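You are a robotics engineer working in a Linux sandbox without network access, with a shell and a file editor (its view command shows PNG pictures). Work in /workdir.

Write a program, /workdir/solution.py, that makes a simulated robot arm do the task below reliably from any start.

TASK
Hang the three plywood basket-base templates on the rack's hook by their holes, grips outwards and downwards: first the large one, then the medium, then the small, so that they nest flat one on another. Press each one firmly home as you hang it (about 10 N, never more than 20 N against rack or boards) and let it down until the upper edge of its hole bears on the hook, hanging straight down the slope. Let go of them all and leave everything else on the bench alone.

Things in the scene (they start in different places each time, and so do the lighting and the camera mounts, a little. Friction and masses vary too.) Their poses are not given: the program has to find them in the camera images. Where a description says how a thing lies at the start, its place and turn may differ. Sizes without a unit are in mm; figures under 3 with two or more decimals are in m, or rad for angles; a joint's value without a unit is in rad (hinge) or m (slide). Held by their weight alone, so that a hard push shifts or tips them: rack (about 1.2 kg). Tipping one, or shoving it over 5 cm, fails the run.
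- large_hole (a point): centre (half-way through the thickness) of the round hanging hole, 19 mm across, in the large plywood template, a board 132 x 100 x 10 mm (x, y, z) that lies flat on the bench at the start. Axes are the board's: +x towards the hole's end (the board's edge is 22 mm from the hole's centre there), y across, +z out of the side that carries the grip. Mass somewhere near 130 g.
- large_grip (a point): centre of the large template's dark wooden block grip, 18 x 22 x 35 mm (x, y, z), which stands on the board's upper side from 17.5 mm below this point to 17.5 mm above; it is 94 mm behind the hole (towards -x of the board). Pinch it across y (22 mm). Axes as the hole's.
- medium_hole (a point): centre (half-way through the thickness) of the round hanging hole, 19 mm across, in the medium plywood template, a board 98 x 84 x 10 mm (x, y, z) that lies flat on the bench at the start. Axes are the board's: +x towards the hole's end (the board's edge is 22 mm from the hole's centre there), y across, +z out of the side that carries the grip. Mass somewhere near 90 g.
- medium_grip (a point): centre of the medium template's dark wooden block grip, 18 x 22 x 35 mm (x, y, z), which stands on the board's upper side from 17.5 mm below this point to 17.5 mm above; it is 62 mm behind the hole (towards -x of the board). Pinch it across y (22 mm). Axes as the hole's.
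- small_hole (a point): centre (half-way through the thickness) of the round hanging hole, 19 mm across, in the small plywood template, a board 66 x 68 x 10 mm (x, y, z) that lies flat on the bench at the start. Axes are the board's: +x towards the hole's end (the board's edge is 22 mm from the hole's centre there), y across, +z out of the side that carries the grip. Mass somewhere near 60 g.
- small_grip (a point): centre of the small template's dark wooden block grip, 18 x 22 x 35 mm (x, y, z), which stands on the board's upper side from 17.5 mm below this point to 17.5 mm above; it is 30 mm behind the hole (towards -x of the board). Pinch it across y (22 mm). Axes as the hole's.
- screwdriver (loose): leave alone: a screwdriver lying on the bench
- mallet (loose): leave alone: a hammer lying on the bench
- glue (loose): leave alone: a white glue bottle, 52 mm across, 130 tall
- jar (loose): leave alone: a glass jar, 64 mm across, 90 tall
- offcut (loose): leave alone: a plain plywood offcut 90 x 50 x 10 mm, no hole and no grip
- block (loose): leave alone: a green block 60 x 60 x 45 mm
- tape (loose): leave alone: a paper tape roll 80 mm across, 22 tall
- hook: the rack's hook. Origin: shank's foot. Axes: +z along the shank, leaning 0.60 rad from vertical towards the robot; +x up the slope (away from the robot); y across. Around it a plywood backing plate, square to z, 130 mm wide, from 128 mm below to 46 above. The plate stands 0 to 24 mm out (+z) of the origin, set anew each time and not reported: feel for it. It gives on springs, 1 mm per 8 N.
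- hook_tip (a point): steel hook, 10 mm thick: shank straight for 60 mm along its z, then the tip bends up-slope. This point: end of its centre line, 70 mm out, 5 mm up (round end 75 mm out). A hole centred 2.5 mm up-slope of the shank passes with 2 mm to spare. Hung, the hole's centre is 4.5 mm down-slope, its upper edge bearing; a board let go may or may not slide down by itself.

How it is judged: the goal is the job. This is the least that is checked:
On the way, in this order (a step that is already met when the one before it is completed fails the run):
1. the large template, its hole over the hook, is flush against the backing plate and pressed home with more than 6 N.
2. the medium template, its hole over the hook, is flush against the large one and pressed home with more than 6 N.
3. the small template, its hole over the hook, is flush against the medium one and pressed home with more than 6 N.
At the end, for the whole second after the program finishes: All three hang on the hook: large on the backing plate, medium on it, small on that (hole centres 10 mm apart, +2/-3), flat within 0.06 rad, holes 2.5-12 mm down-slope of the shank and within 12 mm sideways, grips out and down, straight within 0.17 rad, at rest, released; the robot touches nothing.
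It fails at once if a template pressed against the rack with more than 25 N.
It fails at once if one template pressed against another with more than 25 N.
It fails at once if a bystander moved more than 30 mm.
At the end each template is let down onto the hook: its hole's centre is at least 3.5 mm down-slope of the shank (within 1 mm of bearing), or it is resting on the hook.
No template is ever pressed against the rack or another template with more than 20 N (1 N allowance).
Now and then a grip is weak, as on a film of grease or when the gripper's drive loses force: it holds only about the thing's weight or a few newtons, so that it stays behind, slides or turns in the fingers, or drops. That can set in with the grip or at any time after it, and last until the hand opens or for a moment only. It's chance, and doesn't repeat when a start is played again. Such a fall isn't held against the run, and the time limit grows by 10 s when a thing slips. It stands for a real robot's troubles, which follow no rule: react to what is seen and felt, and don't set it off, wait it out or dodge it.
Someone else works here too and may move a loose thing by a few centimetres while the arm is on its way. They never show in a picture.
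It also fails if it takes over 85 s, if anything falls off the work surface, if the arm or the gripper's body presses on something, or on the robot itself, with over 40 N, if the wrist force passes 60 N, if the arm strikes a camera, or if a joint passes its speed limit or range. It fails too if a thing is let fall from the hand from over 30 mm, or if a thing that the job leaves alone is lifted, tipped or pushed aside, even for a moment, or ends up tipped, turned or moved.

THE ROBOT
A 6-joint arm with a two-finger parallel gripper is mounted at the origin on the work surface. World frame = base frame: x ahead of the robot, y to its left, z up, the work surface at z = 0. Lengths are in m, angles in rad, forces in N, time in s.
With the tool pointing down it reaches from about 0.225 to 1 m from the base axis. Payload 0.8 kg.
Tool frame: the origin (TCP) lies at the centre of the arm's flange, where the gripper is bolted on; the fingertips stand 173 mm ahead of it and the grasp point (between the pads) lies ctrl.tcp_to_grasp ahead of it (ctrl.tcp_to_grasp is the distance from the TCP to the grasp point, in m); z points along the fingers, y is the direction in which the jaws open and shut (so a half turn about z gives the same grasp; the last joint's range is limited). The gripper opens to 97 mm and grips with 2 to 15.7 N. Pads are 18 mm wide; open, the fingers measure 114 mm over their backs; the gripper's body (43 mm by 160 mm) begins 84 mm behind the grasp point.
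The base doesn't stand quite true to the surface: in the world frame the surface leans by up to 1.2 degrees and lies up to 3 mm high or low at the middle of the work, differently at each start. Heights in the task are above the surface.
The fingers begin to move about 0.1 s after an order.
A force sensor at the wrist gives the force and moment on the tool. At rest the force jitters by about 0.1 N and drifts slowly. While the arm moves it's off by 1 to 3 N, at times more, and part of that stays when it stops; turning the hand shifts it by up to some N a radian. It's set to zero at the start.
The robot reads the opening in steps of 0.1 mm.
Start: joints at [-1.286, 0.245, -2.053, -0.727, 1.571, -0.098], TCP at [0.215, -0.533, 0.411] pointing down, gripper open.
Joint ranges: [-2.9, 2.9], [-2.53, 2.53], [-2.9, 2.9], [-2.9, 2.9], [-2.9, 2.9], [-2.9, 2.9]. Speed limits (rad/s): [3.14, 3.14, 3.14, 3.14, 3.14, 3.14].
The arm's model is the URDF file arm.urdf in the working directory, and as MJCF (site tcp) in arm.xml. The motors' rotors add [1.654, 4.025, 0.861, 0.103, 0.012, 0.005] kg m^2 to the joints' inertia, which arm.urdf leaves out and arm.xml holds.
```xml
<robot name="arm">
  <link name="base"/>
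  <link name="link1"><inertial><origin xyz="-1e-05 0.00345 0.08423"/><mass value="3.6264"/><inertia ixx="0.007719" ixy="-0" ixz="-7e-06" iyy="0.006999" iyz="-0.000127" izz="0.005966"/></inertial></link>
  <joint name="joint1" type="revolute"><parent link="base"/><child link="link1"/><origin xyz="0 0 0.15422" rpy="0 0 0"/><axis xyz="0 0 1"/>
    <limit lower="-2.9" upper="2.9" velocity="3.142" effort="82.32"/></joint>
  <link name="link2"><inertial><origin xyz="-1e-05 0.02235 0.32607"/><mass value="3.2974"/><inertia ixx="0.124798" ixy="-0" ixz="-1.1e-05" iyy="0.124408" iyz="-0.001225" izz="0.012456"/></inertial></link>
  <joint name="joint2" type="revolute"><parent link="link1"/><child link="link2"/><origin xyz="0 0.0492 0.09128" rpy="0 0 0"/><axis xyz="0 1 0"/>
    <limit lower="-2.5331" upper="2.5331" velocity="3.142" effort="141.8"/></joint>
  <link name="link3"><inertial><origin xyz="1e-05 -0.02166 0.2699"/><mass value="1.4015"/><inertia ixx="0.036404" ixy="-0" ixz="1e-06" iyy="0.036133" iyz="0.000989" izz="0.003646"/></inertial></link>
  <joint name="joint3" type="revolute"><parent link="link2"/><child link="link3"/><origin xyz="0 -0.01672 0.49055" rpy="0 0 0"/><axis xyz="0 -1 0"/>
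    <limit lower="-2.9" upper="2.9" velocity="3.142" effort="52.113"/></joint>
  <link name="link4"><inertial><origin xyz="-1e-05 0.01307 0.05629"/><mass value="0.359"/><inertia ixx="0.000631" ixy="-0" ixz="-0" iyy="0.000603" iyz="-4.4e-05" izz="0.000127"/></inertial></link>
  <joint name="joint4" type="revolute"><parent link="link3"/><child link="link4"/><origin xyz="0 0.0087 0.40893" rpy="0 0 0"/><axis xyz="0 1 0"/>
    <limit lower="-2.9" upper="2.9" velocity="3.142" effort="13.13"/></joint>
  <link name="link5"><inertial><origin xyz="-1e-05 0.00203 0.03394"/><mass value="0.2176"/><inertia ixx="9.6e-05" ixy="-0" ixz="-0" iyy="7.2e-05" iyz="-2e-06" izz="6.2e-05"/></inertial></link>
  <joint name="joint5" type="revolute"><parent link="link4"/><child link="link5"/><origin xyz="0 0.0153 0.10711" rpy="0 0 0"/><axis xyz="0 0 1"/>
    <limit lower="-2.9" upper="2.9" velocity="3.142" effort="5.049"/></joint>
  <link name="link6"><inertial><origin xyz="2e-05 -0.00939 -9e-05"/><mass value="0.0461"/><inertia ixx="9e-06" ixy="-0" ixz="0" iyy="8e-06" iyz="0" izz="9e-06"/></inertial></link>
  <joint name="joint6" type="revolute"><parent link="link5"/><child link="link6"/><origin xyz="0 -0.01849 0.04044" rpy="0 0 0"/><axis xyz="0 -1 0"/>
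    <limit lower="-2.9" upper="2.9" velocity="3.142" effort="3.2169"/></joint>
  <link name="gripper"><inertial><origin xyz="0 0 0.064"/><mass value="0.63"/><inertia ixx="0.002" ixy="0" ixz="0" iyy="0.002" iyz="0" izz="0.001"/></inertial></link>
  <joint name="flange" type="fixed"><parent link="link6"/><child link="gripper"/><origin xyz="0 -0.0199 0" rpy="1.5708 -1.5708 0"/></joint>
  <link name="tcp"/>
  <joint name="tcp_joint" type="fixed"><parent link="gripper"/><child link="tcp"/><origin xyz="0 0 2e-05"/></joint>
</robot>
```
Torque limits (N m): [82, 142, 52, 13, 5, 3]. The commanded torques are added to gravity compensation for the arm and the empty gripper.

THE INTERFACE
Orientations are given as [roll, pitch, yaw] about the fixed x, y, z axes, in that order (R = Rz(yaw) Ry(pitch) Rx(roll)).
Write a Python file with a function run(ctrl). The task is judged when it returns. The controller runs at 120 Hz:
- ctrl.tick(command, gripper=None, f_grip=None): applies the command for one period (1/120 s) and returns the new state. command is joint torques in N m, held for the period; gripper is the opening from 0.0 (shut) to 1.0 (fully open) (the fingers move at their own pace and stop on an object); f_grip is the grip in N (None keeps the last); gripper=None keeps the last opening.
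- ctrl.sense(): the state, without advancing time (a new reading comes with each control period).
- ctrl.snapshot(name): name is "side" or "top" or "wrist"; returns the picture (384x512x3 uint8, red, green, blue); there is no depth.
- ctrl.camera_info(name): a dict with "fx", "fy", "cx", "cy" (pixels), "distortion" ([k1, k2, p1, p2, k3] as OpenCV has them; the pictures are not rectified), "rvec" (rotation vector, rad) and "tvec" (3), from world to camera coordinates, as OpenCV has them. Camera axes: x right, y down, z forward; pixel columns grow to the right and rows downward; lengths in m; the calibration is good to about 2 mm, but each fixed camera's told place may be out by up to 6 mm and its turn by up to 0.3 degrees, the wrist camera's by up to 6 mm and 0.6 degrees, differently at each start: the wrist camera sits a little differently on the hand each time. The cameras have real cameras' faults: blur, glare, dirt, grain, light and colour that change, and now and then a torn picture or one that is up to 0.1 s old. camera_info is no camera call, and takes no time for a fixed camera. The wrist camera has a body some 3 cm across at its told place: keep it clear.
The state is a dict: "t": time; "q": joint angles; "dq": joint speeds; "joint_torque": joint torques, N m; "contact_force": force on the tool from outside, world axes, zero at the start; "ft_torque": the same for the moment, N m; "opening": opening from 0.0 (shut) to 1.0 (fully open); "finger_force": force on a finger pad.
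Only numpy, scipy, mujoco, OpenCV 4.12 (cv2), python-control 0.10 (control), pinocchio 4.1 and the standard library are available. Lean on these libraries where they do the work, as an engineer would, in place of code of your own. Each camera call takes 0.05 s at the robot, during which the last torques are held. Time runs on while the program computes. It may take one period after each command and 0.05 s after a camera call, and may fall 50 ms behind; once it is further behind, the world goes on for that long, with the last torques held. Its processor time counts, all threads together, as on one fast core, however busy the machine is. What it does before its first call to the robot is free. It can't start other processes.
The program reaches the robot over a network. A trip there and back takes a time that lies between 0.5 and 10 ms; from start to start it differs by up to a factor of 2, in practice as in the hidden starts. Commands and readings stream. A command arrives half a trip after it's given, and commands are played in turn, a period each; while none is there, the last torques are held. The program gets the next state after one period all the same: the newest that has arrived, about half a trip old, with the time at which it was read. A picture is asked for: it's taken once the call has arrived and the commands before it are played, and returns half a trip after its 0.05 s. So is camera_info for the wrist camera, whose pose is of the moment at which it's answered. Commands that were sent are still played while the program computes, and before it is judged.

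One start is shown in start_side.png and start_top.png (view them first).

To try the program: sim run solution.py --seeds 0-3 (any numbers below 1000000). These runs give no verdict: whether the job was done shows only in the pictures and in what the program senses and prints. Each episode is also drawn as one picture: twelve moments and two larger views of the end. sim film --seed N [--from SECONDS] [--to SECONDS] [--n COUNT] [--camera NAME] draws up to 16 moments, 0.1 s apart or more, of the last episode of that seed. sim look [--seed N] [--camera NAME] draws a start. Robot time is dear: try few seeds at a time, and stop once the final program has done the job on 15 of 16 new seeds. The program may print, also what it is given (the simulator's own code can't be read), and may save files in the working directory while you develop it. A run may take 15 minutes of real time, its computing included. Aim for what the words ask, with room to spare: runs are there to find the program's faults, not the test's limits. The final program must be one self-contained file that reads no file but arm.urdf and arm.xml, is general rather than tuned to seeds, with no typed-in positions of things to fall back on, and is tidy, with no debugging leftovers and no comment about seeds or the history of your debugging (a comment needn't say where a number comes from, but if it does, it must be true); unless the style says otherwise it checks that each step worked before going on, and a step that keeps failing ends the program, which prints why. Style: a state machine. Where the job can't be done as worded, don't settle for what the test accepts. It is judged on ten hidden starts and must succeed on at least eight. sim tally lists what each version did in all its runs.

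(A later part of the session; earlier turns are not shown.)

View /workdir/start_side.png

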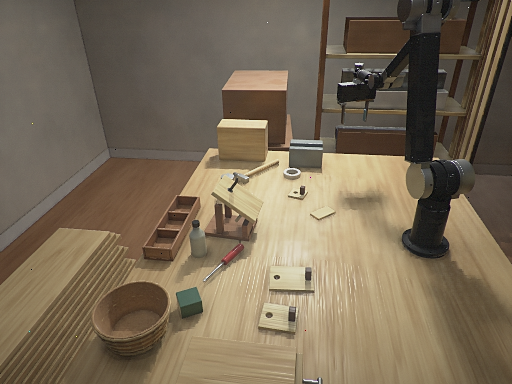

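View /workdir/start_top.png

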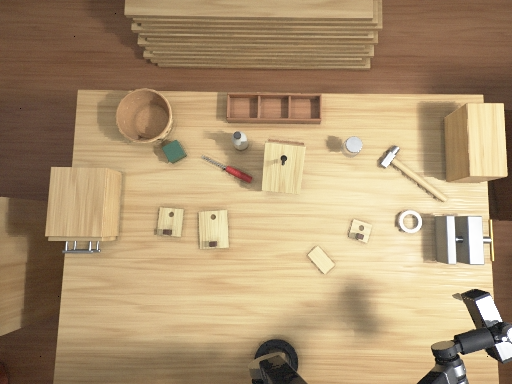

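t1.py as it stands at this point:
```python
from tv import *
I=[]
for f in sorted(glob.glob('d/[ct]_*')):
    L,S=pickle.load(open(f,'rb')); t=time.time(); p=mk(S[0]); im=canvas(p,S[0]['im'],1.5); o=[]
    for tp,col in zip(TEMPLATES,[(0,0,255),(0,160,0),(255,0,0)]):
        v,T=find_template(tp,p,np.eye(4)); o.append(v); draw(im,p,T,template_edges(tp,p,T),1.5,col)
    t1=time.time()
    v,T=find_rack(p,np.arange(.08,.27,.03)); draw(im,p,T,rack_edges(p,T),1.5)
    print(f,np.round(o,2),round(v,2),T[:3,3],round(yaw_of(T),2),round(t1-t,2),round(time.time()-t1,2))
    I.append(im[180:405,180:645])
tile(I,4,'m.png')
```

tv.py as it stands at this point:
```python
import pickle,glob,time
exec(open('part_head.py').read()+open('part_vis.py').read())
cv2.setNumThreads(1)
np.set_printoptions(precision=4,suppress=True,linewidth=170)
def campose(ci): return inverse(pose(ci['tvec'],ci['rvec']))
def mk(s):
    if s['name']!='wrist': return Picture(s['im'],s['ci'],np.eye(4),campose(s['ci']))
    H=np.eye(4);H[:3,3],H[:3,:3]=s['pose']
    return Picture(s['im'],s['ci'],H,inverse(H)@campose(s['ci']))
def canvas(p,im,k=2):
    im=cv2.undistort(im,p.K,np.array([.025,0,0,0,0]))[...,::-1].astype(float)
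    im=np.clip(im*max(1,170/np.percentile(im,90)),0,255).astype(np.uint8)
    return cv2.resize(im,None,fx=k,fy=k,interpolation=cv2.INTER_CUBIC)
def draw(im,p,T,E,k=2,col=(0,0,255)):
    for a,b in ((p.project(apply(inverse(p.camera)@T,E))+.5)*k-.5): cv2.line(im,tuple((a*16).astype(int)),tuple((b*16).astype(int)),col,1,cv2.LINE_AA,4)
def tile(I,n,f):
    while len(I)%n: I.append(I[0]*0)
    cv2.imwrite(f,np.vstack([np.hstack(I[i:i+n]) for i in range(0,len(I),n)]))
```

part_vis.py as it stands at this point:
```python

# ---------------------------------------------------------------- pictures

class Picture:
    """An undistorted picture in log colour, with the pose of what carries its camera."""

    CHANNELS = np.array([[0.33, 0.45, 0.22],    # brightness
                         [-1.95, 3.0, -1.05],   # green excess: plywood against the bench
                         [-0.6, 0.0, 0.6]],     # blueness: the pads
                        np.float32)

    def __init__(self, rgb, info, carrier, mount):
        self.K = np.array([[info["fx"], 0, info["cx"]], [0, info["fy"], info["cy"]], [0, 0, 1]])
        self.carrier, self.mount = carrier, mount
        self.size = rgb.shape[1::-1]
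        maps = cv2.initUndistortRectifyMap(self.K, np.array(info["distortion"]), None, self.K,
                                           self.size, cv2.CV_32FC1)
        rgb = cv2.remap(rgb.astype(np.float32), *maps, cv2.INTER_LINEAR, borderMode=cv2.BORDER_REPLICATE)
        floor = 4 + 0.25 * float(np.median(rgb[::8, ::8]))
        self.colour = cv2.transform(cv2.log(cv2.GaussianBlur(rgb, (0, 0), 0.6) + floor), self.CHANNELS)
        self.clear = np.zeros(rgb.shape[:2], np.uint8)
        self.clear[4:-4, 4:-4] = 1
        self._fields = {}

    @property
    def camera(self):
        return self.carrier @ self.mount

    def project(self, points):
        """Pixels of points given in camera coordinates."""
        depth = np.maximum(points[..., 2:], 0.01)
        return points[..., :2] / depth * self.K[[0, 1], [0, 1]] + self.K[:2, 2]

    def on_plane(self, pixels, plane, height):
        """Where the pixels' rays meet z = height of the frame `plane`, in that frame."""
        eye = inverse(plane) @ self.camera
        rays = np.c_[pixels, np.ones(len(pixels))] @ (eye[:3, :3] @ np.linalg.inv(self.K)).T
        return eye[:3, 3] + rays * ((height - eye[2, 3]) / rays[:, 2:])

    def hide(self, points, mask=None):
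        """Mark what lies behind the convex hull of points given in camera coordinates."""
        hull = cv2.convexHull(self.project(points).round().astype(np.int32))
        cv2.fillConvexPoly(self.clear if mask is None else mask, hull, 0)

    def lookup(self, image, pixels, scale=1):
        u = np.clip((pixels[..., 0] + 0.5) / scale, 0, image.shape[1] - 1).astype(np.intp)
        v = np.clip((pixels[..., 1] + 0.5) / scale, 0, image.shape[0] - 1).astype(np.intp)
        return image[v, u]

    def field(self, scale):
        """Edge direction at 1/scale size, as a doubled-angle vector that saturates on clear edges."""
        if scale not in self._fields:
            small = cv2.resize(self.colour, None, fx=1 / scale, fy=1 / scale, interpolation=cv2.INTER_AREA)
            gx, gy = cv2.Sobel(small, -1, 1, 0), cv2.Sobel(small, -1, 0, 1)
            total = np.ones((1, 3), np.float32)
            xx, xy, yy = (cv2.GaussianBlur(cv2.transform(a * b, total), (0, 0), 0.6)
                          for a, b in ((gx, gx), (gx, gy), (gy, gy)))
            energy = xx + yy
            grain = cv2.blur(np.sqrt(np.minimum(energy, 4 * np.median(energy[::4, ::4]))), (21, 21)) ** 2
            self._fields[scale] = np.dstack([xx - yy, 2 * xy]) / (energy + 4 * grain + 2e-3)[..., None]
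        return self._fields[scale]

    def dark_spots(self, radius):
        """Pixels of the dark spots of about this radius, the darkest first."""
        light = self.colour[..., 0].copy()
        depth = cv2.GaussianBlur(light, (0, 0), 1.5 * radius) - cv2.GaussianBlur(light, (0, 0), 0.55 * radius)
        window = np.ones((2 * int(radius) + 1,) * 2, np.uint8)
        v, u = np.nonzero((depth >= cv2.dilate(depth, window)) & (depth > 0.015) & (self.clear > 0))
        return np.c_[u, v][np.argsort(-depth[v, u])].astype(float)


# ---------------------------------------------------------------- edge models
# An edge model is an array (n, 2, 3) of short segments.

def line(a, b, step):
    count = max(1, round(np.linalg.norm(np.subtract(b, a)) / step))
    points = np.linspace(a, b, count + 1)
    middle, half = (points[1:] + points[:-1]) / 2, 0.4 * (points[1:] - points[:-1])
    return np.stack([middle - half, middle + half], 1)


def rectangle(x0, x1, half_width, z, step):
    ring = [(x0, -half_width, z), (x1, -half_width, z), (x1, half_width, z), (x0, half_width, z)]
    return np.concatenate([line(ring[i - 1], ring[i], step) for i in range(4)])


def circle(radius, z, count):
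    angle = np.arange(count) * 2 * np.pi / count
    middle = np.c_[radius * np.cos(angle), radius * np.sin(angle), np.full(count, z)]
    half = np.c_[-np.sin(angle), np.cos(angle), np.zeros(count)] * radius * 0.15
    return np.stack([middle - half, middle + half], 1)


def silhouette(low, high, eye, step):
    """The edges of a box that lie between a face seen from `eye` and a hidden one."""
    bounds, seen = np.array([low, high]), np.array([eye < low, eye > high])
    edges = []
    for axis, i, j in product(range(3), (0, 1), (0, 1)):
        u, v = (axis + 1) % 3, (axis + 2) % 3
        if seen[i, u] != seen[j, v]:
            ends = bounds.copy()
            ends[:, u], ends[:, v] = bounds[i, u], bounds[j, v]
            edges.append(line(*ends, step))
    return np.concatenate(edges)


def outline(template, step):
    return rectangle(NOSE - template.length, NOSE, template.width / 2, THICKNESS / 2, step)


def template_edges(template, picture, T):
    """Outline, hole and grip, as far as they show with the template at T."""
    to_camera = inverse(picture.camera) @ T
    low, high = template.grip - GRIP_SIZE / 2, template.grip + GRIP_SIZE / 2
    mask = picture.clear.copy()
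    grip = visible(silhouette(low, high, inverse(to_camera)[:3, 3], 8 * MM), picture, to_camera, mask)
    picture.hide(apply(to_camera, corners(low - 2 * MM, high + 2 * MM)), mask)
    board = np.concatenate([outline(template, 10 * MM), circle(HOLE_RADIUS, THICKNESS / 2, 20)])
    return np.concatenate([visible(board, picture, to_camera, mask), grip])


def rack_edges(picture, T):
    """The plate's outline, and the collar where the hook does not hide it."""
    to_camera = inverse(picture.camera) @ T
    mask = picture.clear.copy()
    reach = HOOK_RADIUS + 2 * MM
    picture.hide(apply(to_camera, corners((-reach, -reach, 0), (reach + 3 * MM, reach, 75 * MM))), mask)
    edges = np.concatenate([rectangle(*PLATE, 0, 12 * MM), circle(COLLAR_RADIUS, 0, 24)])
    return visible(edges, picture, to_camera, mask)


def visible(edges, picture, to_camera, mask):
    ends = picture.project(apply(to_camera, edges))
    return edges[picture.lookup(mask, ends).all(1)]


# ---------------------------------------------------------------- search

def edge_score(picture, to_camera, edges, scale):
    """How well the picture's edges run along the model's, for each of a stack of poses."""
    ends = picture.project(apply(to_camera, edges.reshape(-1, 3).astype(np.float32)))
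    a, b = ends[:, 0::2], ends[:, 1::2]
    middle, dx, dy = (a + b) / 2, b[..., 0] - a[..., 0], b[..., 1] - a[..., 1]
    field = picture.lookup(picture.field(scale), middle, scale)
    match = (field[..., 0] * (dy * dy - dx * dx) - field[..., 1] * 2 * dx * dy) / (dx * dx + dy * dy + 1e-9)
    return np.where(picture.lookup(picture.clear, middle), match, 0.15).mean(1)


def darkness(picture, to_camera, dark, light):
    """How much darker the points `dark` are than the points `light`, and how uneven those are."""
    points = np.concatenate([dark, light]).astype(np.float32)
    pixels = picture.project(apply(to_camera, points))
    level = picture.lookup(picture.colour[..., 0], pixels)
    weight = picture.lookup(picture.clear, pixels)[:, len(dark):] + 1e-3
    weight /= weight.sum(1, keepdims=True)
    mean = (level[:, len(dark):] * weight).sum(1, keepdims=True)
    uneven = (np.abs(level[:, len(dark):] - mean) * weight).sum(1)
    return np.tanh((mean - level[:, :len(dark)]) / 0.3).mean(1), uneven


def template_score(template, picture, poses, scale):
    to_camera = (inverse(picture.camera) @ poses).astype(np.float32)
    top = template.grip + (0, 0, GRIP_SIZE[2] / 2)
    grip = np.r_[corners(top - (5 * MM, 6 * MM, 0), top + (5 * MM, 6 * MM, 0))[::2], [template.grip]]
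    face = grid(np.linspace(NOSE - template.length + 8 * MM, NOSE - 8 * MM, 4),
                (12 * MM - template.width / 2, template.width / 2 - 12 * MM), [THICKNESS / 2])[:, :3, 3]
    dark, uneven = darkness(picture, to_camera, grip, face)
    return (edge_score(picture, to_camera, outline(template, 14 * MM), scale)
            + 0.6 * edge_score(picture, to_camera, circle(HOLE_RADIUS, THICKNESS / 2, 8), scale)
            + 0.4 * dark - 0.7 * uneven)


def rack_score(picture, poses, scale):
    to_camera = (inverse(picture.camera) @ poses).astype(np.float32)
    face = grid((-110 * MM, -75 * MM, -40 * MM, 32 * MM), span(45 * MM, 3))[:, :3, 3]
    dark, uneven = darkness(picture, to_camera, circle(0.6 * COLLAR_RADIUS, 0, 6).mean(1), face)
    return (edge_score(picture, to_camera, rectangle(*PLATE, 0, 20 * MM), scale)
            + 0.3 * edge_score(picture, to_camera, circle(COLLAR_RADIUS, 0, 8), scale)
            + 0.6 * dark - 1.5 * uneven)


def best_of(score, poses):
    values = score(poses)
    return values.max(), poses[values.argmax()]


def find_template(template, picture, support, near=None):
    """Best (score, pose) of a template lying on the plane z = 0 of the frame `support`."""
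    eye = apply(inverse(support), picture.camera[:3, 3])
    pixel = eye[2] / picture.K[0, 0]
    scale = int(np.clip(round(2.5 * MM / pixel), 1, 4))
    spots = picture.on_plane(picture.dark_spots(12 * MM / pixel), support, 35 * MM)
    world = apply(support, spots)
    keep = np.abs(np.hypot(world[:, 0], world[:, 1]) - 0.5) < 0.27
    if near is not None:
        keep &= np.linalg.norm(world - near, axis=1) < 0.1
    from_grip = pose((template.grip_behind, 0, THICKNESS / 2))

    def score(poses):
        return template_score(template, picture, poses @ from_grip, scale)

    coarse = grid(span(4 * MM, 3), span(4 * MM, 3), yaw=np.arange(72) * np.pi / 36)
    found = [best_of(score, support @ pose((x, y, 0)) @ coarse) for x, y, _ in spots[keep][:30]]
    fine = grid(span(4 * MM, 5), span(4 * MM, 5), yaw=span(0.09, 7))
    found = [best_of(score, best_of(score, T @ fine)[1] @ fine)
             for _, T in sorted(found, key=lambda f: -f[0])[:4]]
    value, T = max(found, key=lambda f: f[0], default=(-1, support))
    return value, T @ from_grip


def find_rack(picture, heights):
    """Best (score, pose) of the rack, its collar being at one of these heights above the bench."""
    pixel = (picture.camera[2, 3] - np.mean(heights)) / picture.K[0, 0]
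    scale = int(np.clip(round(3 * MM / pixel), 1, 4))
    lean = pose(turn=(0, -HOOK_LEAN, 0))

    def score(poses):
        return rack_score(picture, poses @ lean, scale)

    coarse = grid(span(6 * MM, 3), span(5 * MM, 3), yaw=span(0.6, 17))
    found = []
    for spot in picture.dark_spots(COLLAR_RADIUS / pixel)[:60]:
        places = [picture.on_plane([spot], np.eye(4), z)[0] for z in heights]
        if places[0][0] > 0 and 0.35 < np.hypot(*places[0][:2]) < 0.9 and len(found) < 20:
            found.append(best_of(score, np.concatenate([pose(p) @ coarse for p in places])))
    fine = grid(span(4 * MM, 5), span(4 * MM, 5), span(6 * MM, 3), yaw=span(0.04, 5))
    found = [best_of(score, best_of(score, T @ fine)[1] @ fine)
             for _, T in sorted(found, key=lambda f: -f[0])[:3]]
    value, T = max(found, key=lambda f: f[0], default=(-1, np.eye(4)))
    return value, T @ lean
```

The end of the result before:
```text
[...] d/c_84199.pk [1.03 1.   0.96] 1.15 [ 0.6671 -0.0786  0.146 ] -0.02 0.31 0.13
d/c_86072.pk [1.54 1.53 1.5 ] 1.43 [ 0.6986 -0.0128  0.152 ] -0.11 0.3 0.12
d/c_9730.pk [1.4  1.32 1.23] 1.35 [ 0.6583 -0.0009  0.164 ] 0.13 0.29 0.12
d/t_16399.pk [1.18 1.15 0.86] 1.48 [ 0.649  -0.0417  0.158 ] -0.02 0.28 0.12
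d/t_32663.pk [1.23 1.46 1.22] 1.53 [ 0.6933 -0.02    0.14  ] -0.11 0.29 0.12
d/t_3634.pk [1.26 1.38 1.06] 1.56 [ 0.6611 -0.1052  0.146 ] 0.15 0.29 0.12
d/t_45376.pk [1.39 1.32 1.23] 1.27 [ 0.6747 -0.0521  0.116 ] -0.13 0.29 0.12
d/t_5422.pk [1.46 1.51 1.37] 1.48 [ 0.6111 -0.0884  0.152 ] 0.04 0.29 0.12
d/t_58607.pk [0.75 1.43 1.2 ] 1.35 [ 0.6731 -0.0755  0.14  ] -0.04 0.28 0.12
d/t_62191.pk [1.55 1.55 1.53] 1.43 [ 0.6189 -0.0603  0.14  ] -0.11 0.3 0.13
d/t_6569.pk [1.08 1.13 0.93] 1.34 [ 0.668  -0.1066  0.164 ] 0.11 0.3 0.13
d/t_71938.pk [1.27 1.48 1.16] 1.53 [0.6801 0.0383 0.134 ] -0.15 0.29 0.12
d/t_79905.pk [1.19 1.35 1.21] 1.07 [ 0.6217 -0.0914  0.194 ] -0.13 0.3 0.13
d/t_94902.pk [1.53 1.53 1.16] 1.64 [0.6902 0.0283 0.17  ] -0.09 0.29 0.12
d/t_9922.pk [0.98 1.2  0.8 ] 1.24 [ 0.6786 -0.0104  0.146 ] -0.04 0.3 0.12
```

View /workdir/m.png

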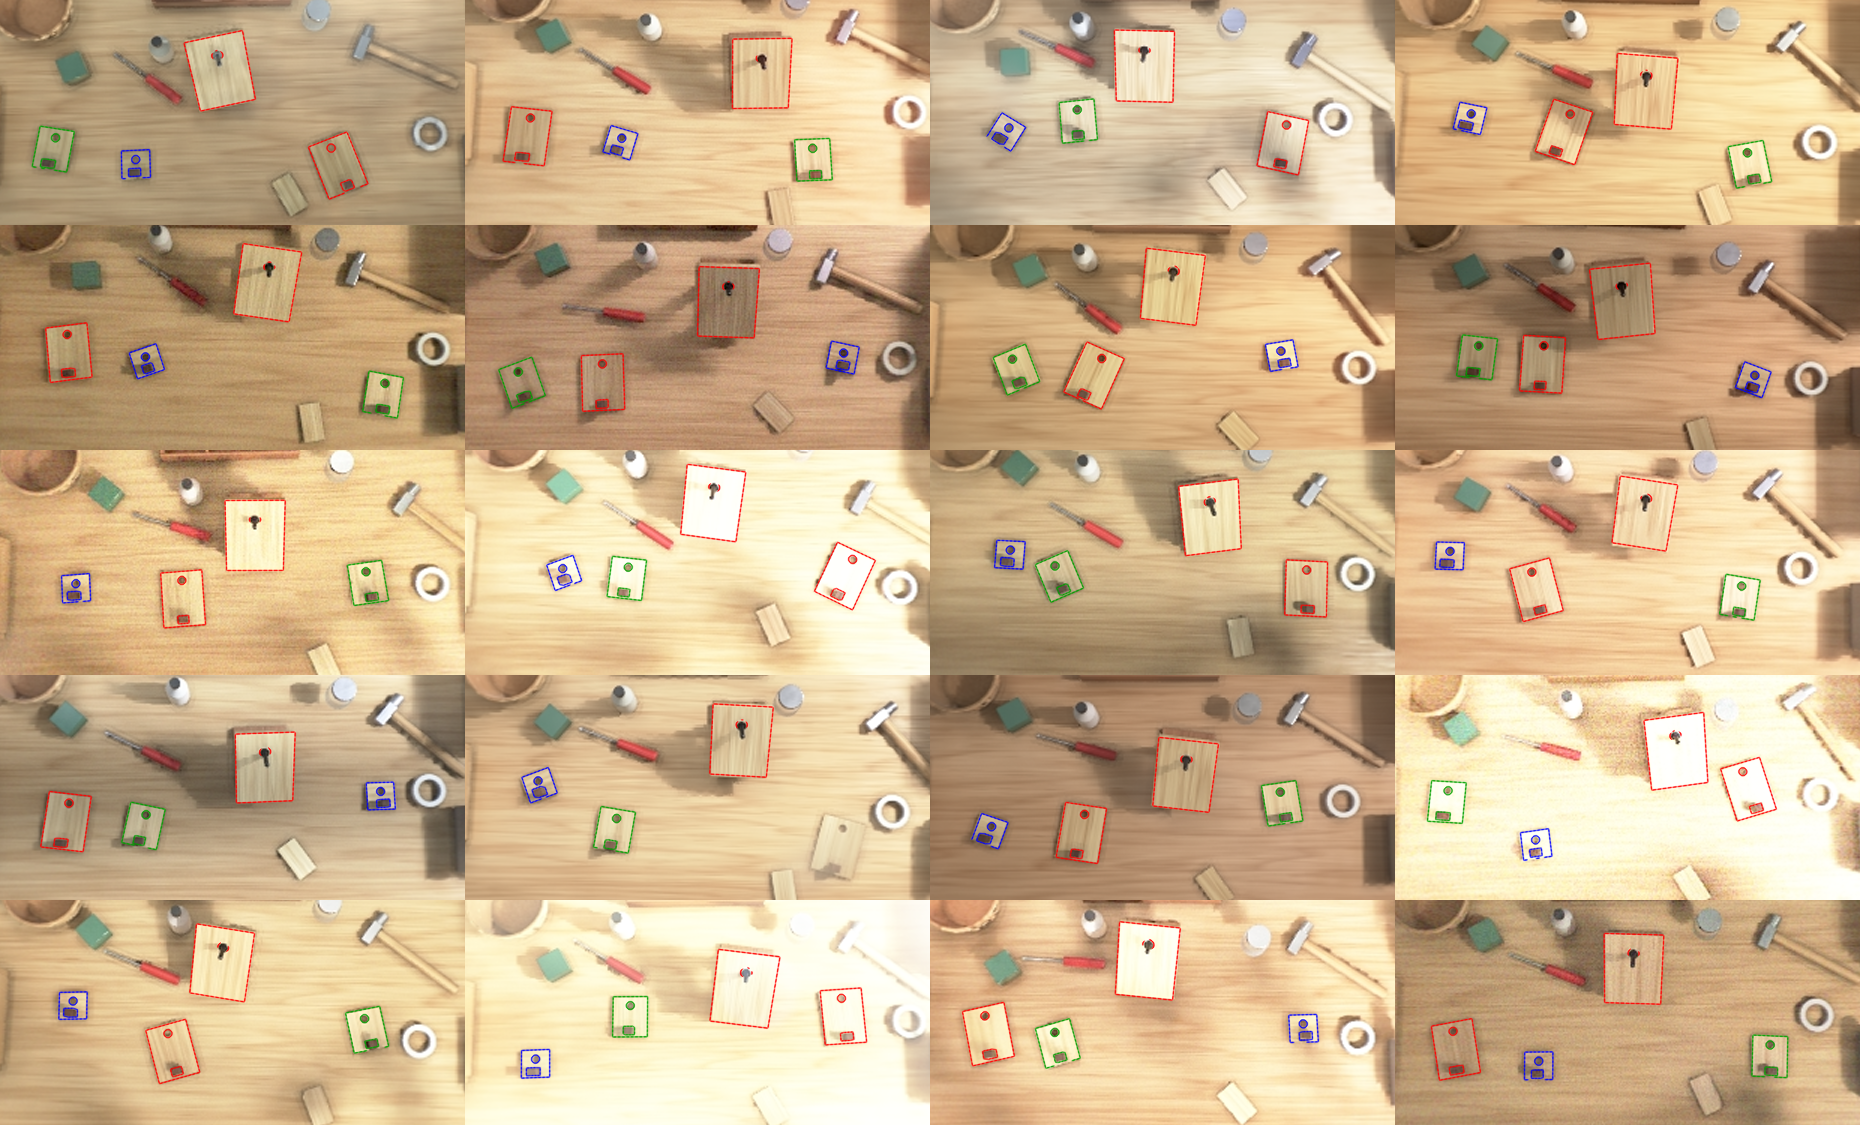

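```bash
cd /workdir; python - <<'E'
s=open('part_vis.py').read()
old=s[s.index('        light = self.colour[..., 0].copy()'):s.index('        window = np.ones')]
s=s.replace(old,'''        light = cv2.GaussianBlur(self.colour[..., 0].copy(), (0, 0), 0.7 * radius)
        xx, xy, yy = (cv2.Sobel(light, -1, 2 - n, n) / 4 for n in range(3))
        depth = ((xx + yy) / 2 - np.hypot((xx - yy) / 2, xy)) * radius ** 2
''')
s+='''
# ---------------------------------------------------------------- fitting

def measure(picture, ends, reach, blue):
    """Find the picture's edge within `reach` pixels of each segment: (point, normal, weight)."""
    middle, along = ends.mean(1), ends[:, 1] - ends[:, 0]
    normal = unit(along[:, ::-1] * (1, -1))
    steps = np.arange(-reach - 1, reach + 1.25, 0.5)
    at = (middle[:, None, None] + along[:, None, None] * span(0.5, 7)[:, None, None]
          + normal[:, None, None] * steps[:, None]).astype(np.float32)
    profile = cv2.remap(picture.colour, at.reshape(len(ends), -1, 2), None, cv2.INTER_LINEAR,
                        borderMode=cv2.BORDER_REPLICATE).reshape(len(ends), 7, -1, 3).mean(1)
    slope = profile[:, 2:] - profile[:, :-2]
    strength = np.abs(slope[..., 2]) if blue else np.linalg.norm(slope, axis=2)
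    steps = steps[1:-1]
    peak = (strength[:, 1:-1] >= strength[:, :-2]) & (strength[:, 1:-1] > strength[:, 2:])
    merit = strength[:, 1:-1] * peak * np.exp(-0.5 * (steps[1:-1] / reach) ** 2)
    best, rows = merit.argmax(1) + 1, np.arange(len(ends))
    before, top, after = (strength[rows, best + k] for k in (-1, 0, 1))
    offset = steps[best] + 0.25 * np.clip((before - after) / (before - 2 * top + after - 1e-9), -1, 1)
    weight = top ** 2 / (top ** 2 + 0.02 ** 2) * peak.any(1)
    return middle + normal * offset[:, None], normal, weight


def fit(views, place, sigma, reaches):
    """Robust fit of parameters x, with the prior 0 +- sigma, to the edges in some pictures.

    views holds (picture, edges, whether to follow blueness only); place(x) gives each view's
    model in camera coordinates. Returns x and, per view, the share of its edges that fit.
    """
    sigma = np.asarray(sigma, float)
    x = np.zeros(len(sigma))
    for reach in reaches:
        seen = [measure(picture, picture.project(apply(T, edges.reshape(-1, 3))).reshape(-1, 2, 2), reach, blue)
                for (picture, edges, blue), T in zip(views, place(x))]
        point, normal, weight = (np.concatenate(part) for part in zip(*seen))

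        def misfit(x):
            pixels = [picture.project(apply(T, edges.mean(1))) for (picture, edges, _), T in zip(views, place(x))]
            return ((np.concatenate(pixels) - point) * normal).sum(1)

        start = misfit(x)
        slope = np.array([(misfit(x + 1e-3 * step) - start) * 1e3 for step in np.diag(sigma)]).T
        change = np.zeros(len(x))
        for tolerance in np.geomspace(reach, 0.3 + 0.1 * reach, 6):
            w = weight / (1 + ((start + slope @ change) / tolerance) ** 2) / 0.8 ** 2
            change = -np.linalg.solve(slope.T * w @ slope + np.eye(len(x)), slope.T * w @ start + x / sigma)
        x = x + change * sigma
    good = (np.abs(misfit(x)) < 1.2) & (weight > 0.25)
    return x, [part.mean() for part in np.split(good, np.cumsum([len(v[1]) for v in views])[:-1])]


def nudge(x):
    return pose(x[:3], x[3:6])

'''
open('part_vis.py','w').write(s)
E
cat > t2.py <<'E'
from tv import *
def pad_edges(eye,G,op=FULL_OPENING):
    zt,zr,th,hw,dy=G
    return np.concatenate([silhouette(np.array([-hw,min(a,b),zr]),np.array([hw,max(a,b),zt]),eye,4*MM) for a,b in ((op/2+dy,op/2+th),(-op/2-dy,-op/2-th))])
G=np.array([11.5,-38,3,9,0])*MM
SIG=[3*MM]*3+[.006]*3
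def cal(p,G):
    m0=p.mount; E=pad_edges(m0[:3,3],G)
    # coarse
    blue=p.colour[...,2]
    cand=grid(span(8*MM,17),span(8*MM,17),span(6*MM,7))
    px=p.project(apply(inverse(m0)@inverse(cand),E.mean(1)))
    g=cv2.GaussianBlur(blue.copy(),(0,0),1.5); g=np.hypot(cv2.Sobel(g,-1,1,0),cv2.Sobel(g,-1,0,1))
    m1=cand[np.sqrt(p.lookup(g,px)).mean(1).argmax()]@m0
    E=pad_edges(m1[:3,3],G)
    x,q=fit([(p,E,True)],lambda x:[inverse(m1@nudge(x))],SIG,[5,3,2])
    return m1@nudge(x),q[0],E
if __name__=='__main__':
  I=[];D=[]
  for f in sorted(glob.glob('d/[ct]_*')):
    L,S=pickle.load(open(f,'rb'))
    for i in ([2,6,7] if 'c_' in f else [2]):
        p=mk(S[i]); m0=p.mount; m,q,E=cal(p,G); p.mount=m
        print(f,i,(m[:3,3]-m0[:3,3])*1e3,turn_of(m@inverse(m0))*1e3,round(q,2), ((m@inverse(m0))[:3,3]*1e3).round(2))
        if i==2: D.append((p,m0,m))
    im=canvas(p,S[i]['im'],2);draw(im,p,p.carrier,E); I.append(np.hstack([im[420:700,20:260],im[420:700,560:720]]))
  tile(I,4,'m.png')
  from scipy.optimize import least_squares
  for rep in range(3):
    obs=[]
    for p,m0,m in D:
        m,q,E=cal(Picture.__new__(Picture) if 0 else (setattr(p,'mount',m0) or p),G)
        obs.append((p,m0,m,measure(p,p.project(apply(inverse(m),E.reshape(-1,3))).reshape(-1,2,2),2.5,True),E.mean(1)))
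    def warp(P,G2):
        Q=P.copy(); Q[:,2]=G2[1]+(P[:,2]-G[1])/(G[0]-G[1])*(G2[0]-G2[1]); Q[:,0]*=G2[3]/G[3]
        Q[:,1]=np.sign(P[:,1])*(.0485+G2[4]+(abs(P[:,1])-.0485-G[4])/(G[2]-G[4])*(G2[2]-G2[4])); return Q
    def res(z):
        r=[]
        for k,(p,m0,m,(pt,n,w),P) in enumerate(obs):
            x=z[5+6*k:11+6*k]*SIG; e=((p.project(apply(inverse(m0@nudge(x)),warp(P,z[:5]*MM)))-pt)*n).sum(1)
            r+=[np.arcsinh(e*1.5)*np.sqrt(w)*.6,z[5+6*k:11+6*k]]
        return np.concatenate(r)
    z0=np.r_[G/MM,np.concatenate([np.r_[(inverse(m0)@m)[:3,3],turn_of(inverse(m0)@m)]/SIG for p,m0,m,_,_ in obs])]
    z=least_squares(res,z0,max_nfev=15).x; G=z[:5]*MM; X=z[5:].reshape(-1,6)*SIG*1e3; print(G*1e3,X.mean(0),X.std(0))
E
OMP_NUM_THREADS=1 python t2.py;OMP_NUM_THREADS=1 python t1.py | cut -c1-40
```

```bash
cd /workdir; OMP_NUM_THREADS=1 python t2.py >/dev/null
```

View /workdir/m.png

```text
d/c_3072.pk 2 [2.3775 3.377  1.4342] [-2.8679  1.4067  0.6366] 0.74 [2.59 3.74 1.6 ]
d/c_3072.pk 6 [2.2669 3.9257 2.762 ] [-1.2617  0.726   5.6342] 0.76 [2.51 3.72 2.84]
d/c_3072.pk 7 [2.3051 3.8168 2.7542] [-1.2832  0.9437  4.1823] 0.74 [2.54 3.71 2.85]
d/c_48547.pk 2 [-1.0315 -0.8951  3.5449] [-3.5768  1.7278  4.3393] 0.71 [-0.68 -0.69  3.75]
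d/c_48547.pk 6 [-0.991  -0.8868  3.1835] [-2.8561  2.4561  2.4647] 0.81 [-0.58 -0.65  3.42]
d/c_48547.pk 7 [-0.6459 -0.5512  4.6524] [-1.4888 -0.2282  4.4712] 0.72 [-0.57 -0.65  4.67]
d/c_58621.pk 2 [-4.8745 -1.5332 -1.8316] [2.5128 1.4437 1.0166] 0.72 [-4.65 -1.96 -1.79]
d/c_58621.pk 6 [-4.5245 -1.8066 -0.4496] [ 0.8777  0.7425 -0.1399] 0.75 [-4.42 -1.92 -0.42]
d/c_58621.pk 7 [-4.5284 -1.1372 -0.4134] [ 6.299   0.1109 -0.2171] 0.69 [-4.52 -2.01 -0.56]
d/c_7050.pk 2 [-0.2342  1.4542  2.0691] [-1.3702  1.2064  6.0045] 0.75 [0.09 1.23 2.19]
d/c_7050.pk 6 [0.1965 0.7434 0.7513] [-0.6594  0.9367 -1.1748] 0.84 [0.3  0.92 0.83]
d/c_7050.pk 7 [0.1431 0.7695 0.5693] [ 0.1226  2.796  -1.4324] 0.74 [0.5  0.85 0.76]
d/c_72549.pk 2 [ 3.8527 -1.1989 -0.0987] [ 1.2328  0.7866 -0.9796] 0.75 [ 3.94 -1.31 -0.08]
d/c_72549.pk 6 [ 3.8005 -0.7622 -0.1842] [ 4.865   2.4069 -1.1497] 0.87 [ 4.11 -1.37 -0.14]
d/c_72549.pk 7 [ 3.8103 -1.0001  1.0408] [1.5269 1.7099 1.3191] 0.74 [ 4.08 -1.31  1.12]
d/c_84199.pk 2 [-1.1407 -2.3323  5.8661] [-3.5456  1.4425 -0.159 ] 0.79 [-0.94 -1.82  6.05]
d/c_84199.pk 6 [ 0.0031 -2.377   4.8956] [-1.463  -0.5681  2.6295] 0.84 [-0.01 -2.35  4.89]
d/c_84199.pk 7 [-0.6012 -2.2922  5.1472] [-0.7567  3.0978  2.1157] 0.82 [-0.11 -2.33  5.38]
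d/c_86072.pk 2 [-1.7276 -0.7616 -3.8482] [-3.9311  1.2275  5.9979] 0.71 [-1.41 -0.62 -3.67]
d/c_86072.pk 6 [-1.2248 -1.282  -5.3153] [-2.4746  1.4426 -1.3523] 0.75 [-1.05 -0.84 -5.16]
d/c_86072.pk 7 [-1.3915 -0.3357 -2.4752] [-0.7474  1.2633  5.7085] 0.69 [-1.07 -0.62 -2.37]
d/c_9730.pk 2 [0.7983 2.1634 2.2796] [1.5329 1.3121 1.9861] 0.74 [1.03 1.81 2.33]
d/c_9730.pk 6 [0.8695 1.9548 1.5728] [ 6.4178  1.9548 -5.7161] 0.81 [1.   1.44 1.55]
d/c_9730.pk 7 [0.8943 2.0022 1.8914] [ 5.0358  1.1852 -3.8912] 0.78 [0.96 1.56 1.85]
d/t_16399.pk 2 [2.637  0.8911 3.9182] [2.5293 2.3449 1.674 ] 0.75 [3.01 0.42 4.02]
d/t_32663.pk 2 [ 2.4761 -0.7479  4.7774] [ 4.8469  3.2063 -0.366 ] 0.93 [ 2.92 -1.41  4.88]
d/t_3634.pk 2 [ 1.8816 -1.4968  1.8011] [1.802  1.8471 1.6889] 0.9 [ 2.18 -1.87  1.88]
d/t_45376.pk 2 [ 2.957   3.248  -2.2342] [-3.0477  0.3609  4.9171] 0.75 [ 3.13  3.34 -2.13]
d/t_5422.pk 2 [-1.02   -1.0567  3.2374] [-4.4875  2.3667  4.4947] 0.72 [-0.58 -0.73  3.51]
d/t_58607.pk 2 [-4.2842  1.1515  5.3842] [0.9073 1.5009 2.4872] 0.79 [-4.01  0.85  5.46]
d/t_62191.pk 2 [1.0145 2.7349 0.9266] [ 1.4161 -0.1079 -1.4392] 0.75 [0.96 2.63 0.88]
d/t_6569.pk 2 [-0.6106 -2.7371  2.5058] [1.259  1.0595 0.4751] 0.9 [-0.45 -2.95  2.55]
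d/t_71938.pk 2 [-1.6691  5.2326  4.4454] [-1.4594  3.3604  5.2586] 0.71 [-1.06  5.08  4.71]
d/t_79905.pk 2 [ 3.9891 -2.1466 -1.4238] [ 1.2089  2.2316 -0.4566] 0.81 [ 4.29 -2.29 -1.3 ]
d/t_94902.pk 2 [-2.4423 -0.0771  4.7289] [-0.7883  2.2725  2.2604] 0.74 [-2.07 -0.12  4.9 ]
d/t_9922.pk 2 [-0.1851 -3.4591  3.5696] [ 1.4602  0.2865 -0.7034] 0.76 [-0.16 -3.62  3.55]
[  8.3406 -40.7544   2.7122   8.5078  -0.1335] [-0.206   0.1624  0.0418 -0.3795  0.3503 -0.6696] [2.0641 2.2327 2.7063 1.2745 2.862  2.4823]
[  8.502  -40.6711   2.7854   8.3479  -0.0786] [-0.1518  0.1769  0.0456 -0.4285  0.2368 -1.1592] [2.0039 2.2585 2.6758 1.2399 3.1149 2.5358]
[  8.4772 -40.6942   2.7845   8.344   -0.085 ] [-0.1628  0.173   0.0446 -0.4558  0.2497 -1.2528] [2.0081 2.2601 2.6694 1.2297 3.1024 2.55  ]
d/c_3072.pk [1.16 1.4  0.99] 1.37 [0.679
d/c_48547.pk [1.16 1.29 1.28] 1.31 [ 0.6
d/c_58621.pk [1.4  1.43 1.22] 1.42 [0.67
d/c_7050.pk [1.44 1.49 1.35] 1.25 [ 0.62
d/c_72549.pk [1.29 1.27 1.07] 1.33 [ 0.7
d/c_84199.pk [1.03 1.01 0.96] 1.15 [ 0.6
d/c_86072.pk [1.55 1.53 1.5 ] 1.43 [ 0.6
d/c_9730.pk [1.4  1.31 1.24] 1.35 [ 0.65
d/t_16399.pk [1.18 1.16 0.86] 1.48 [ 0.6
d/t_32663.pk [1.23 1.46 1.22] 1.54 [ 0.6
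d/t_3634.pk [1.25 1.38 1.08] 1.56 [ 0.66
d/t_45376.pk [1.39 1.32 1.23] 1.31 [ 0.6
d/t_5422.pk [1.46 1.51 1.36] 1.48 [ 0.61
d/t_58607.pk [0.67 1.44 1.2 ] 1.35 [ 0.6
d/t_62191.pk [1.56 1.54 1.55] 1.44 [ 0.6
d/t_6569.pk [1.1  1.15 0.93] 1.33 [ 0.66
d/t_71938.pk [1.27 1.48 1.15] 1.53 [0.68
d/t_79905.pk [1.19 1.35 1.19] 1.07 [ 0.6
d/t_94902.pk [1.53 1.53 1.16] 1.64 [0.69
d/t_9922.pk [0.99 1.22 0.81] 1.24 [ 0.67
```

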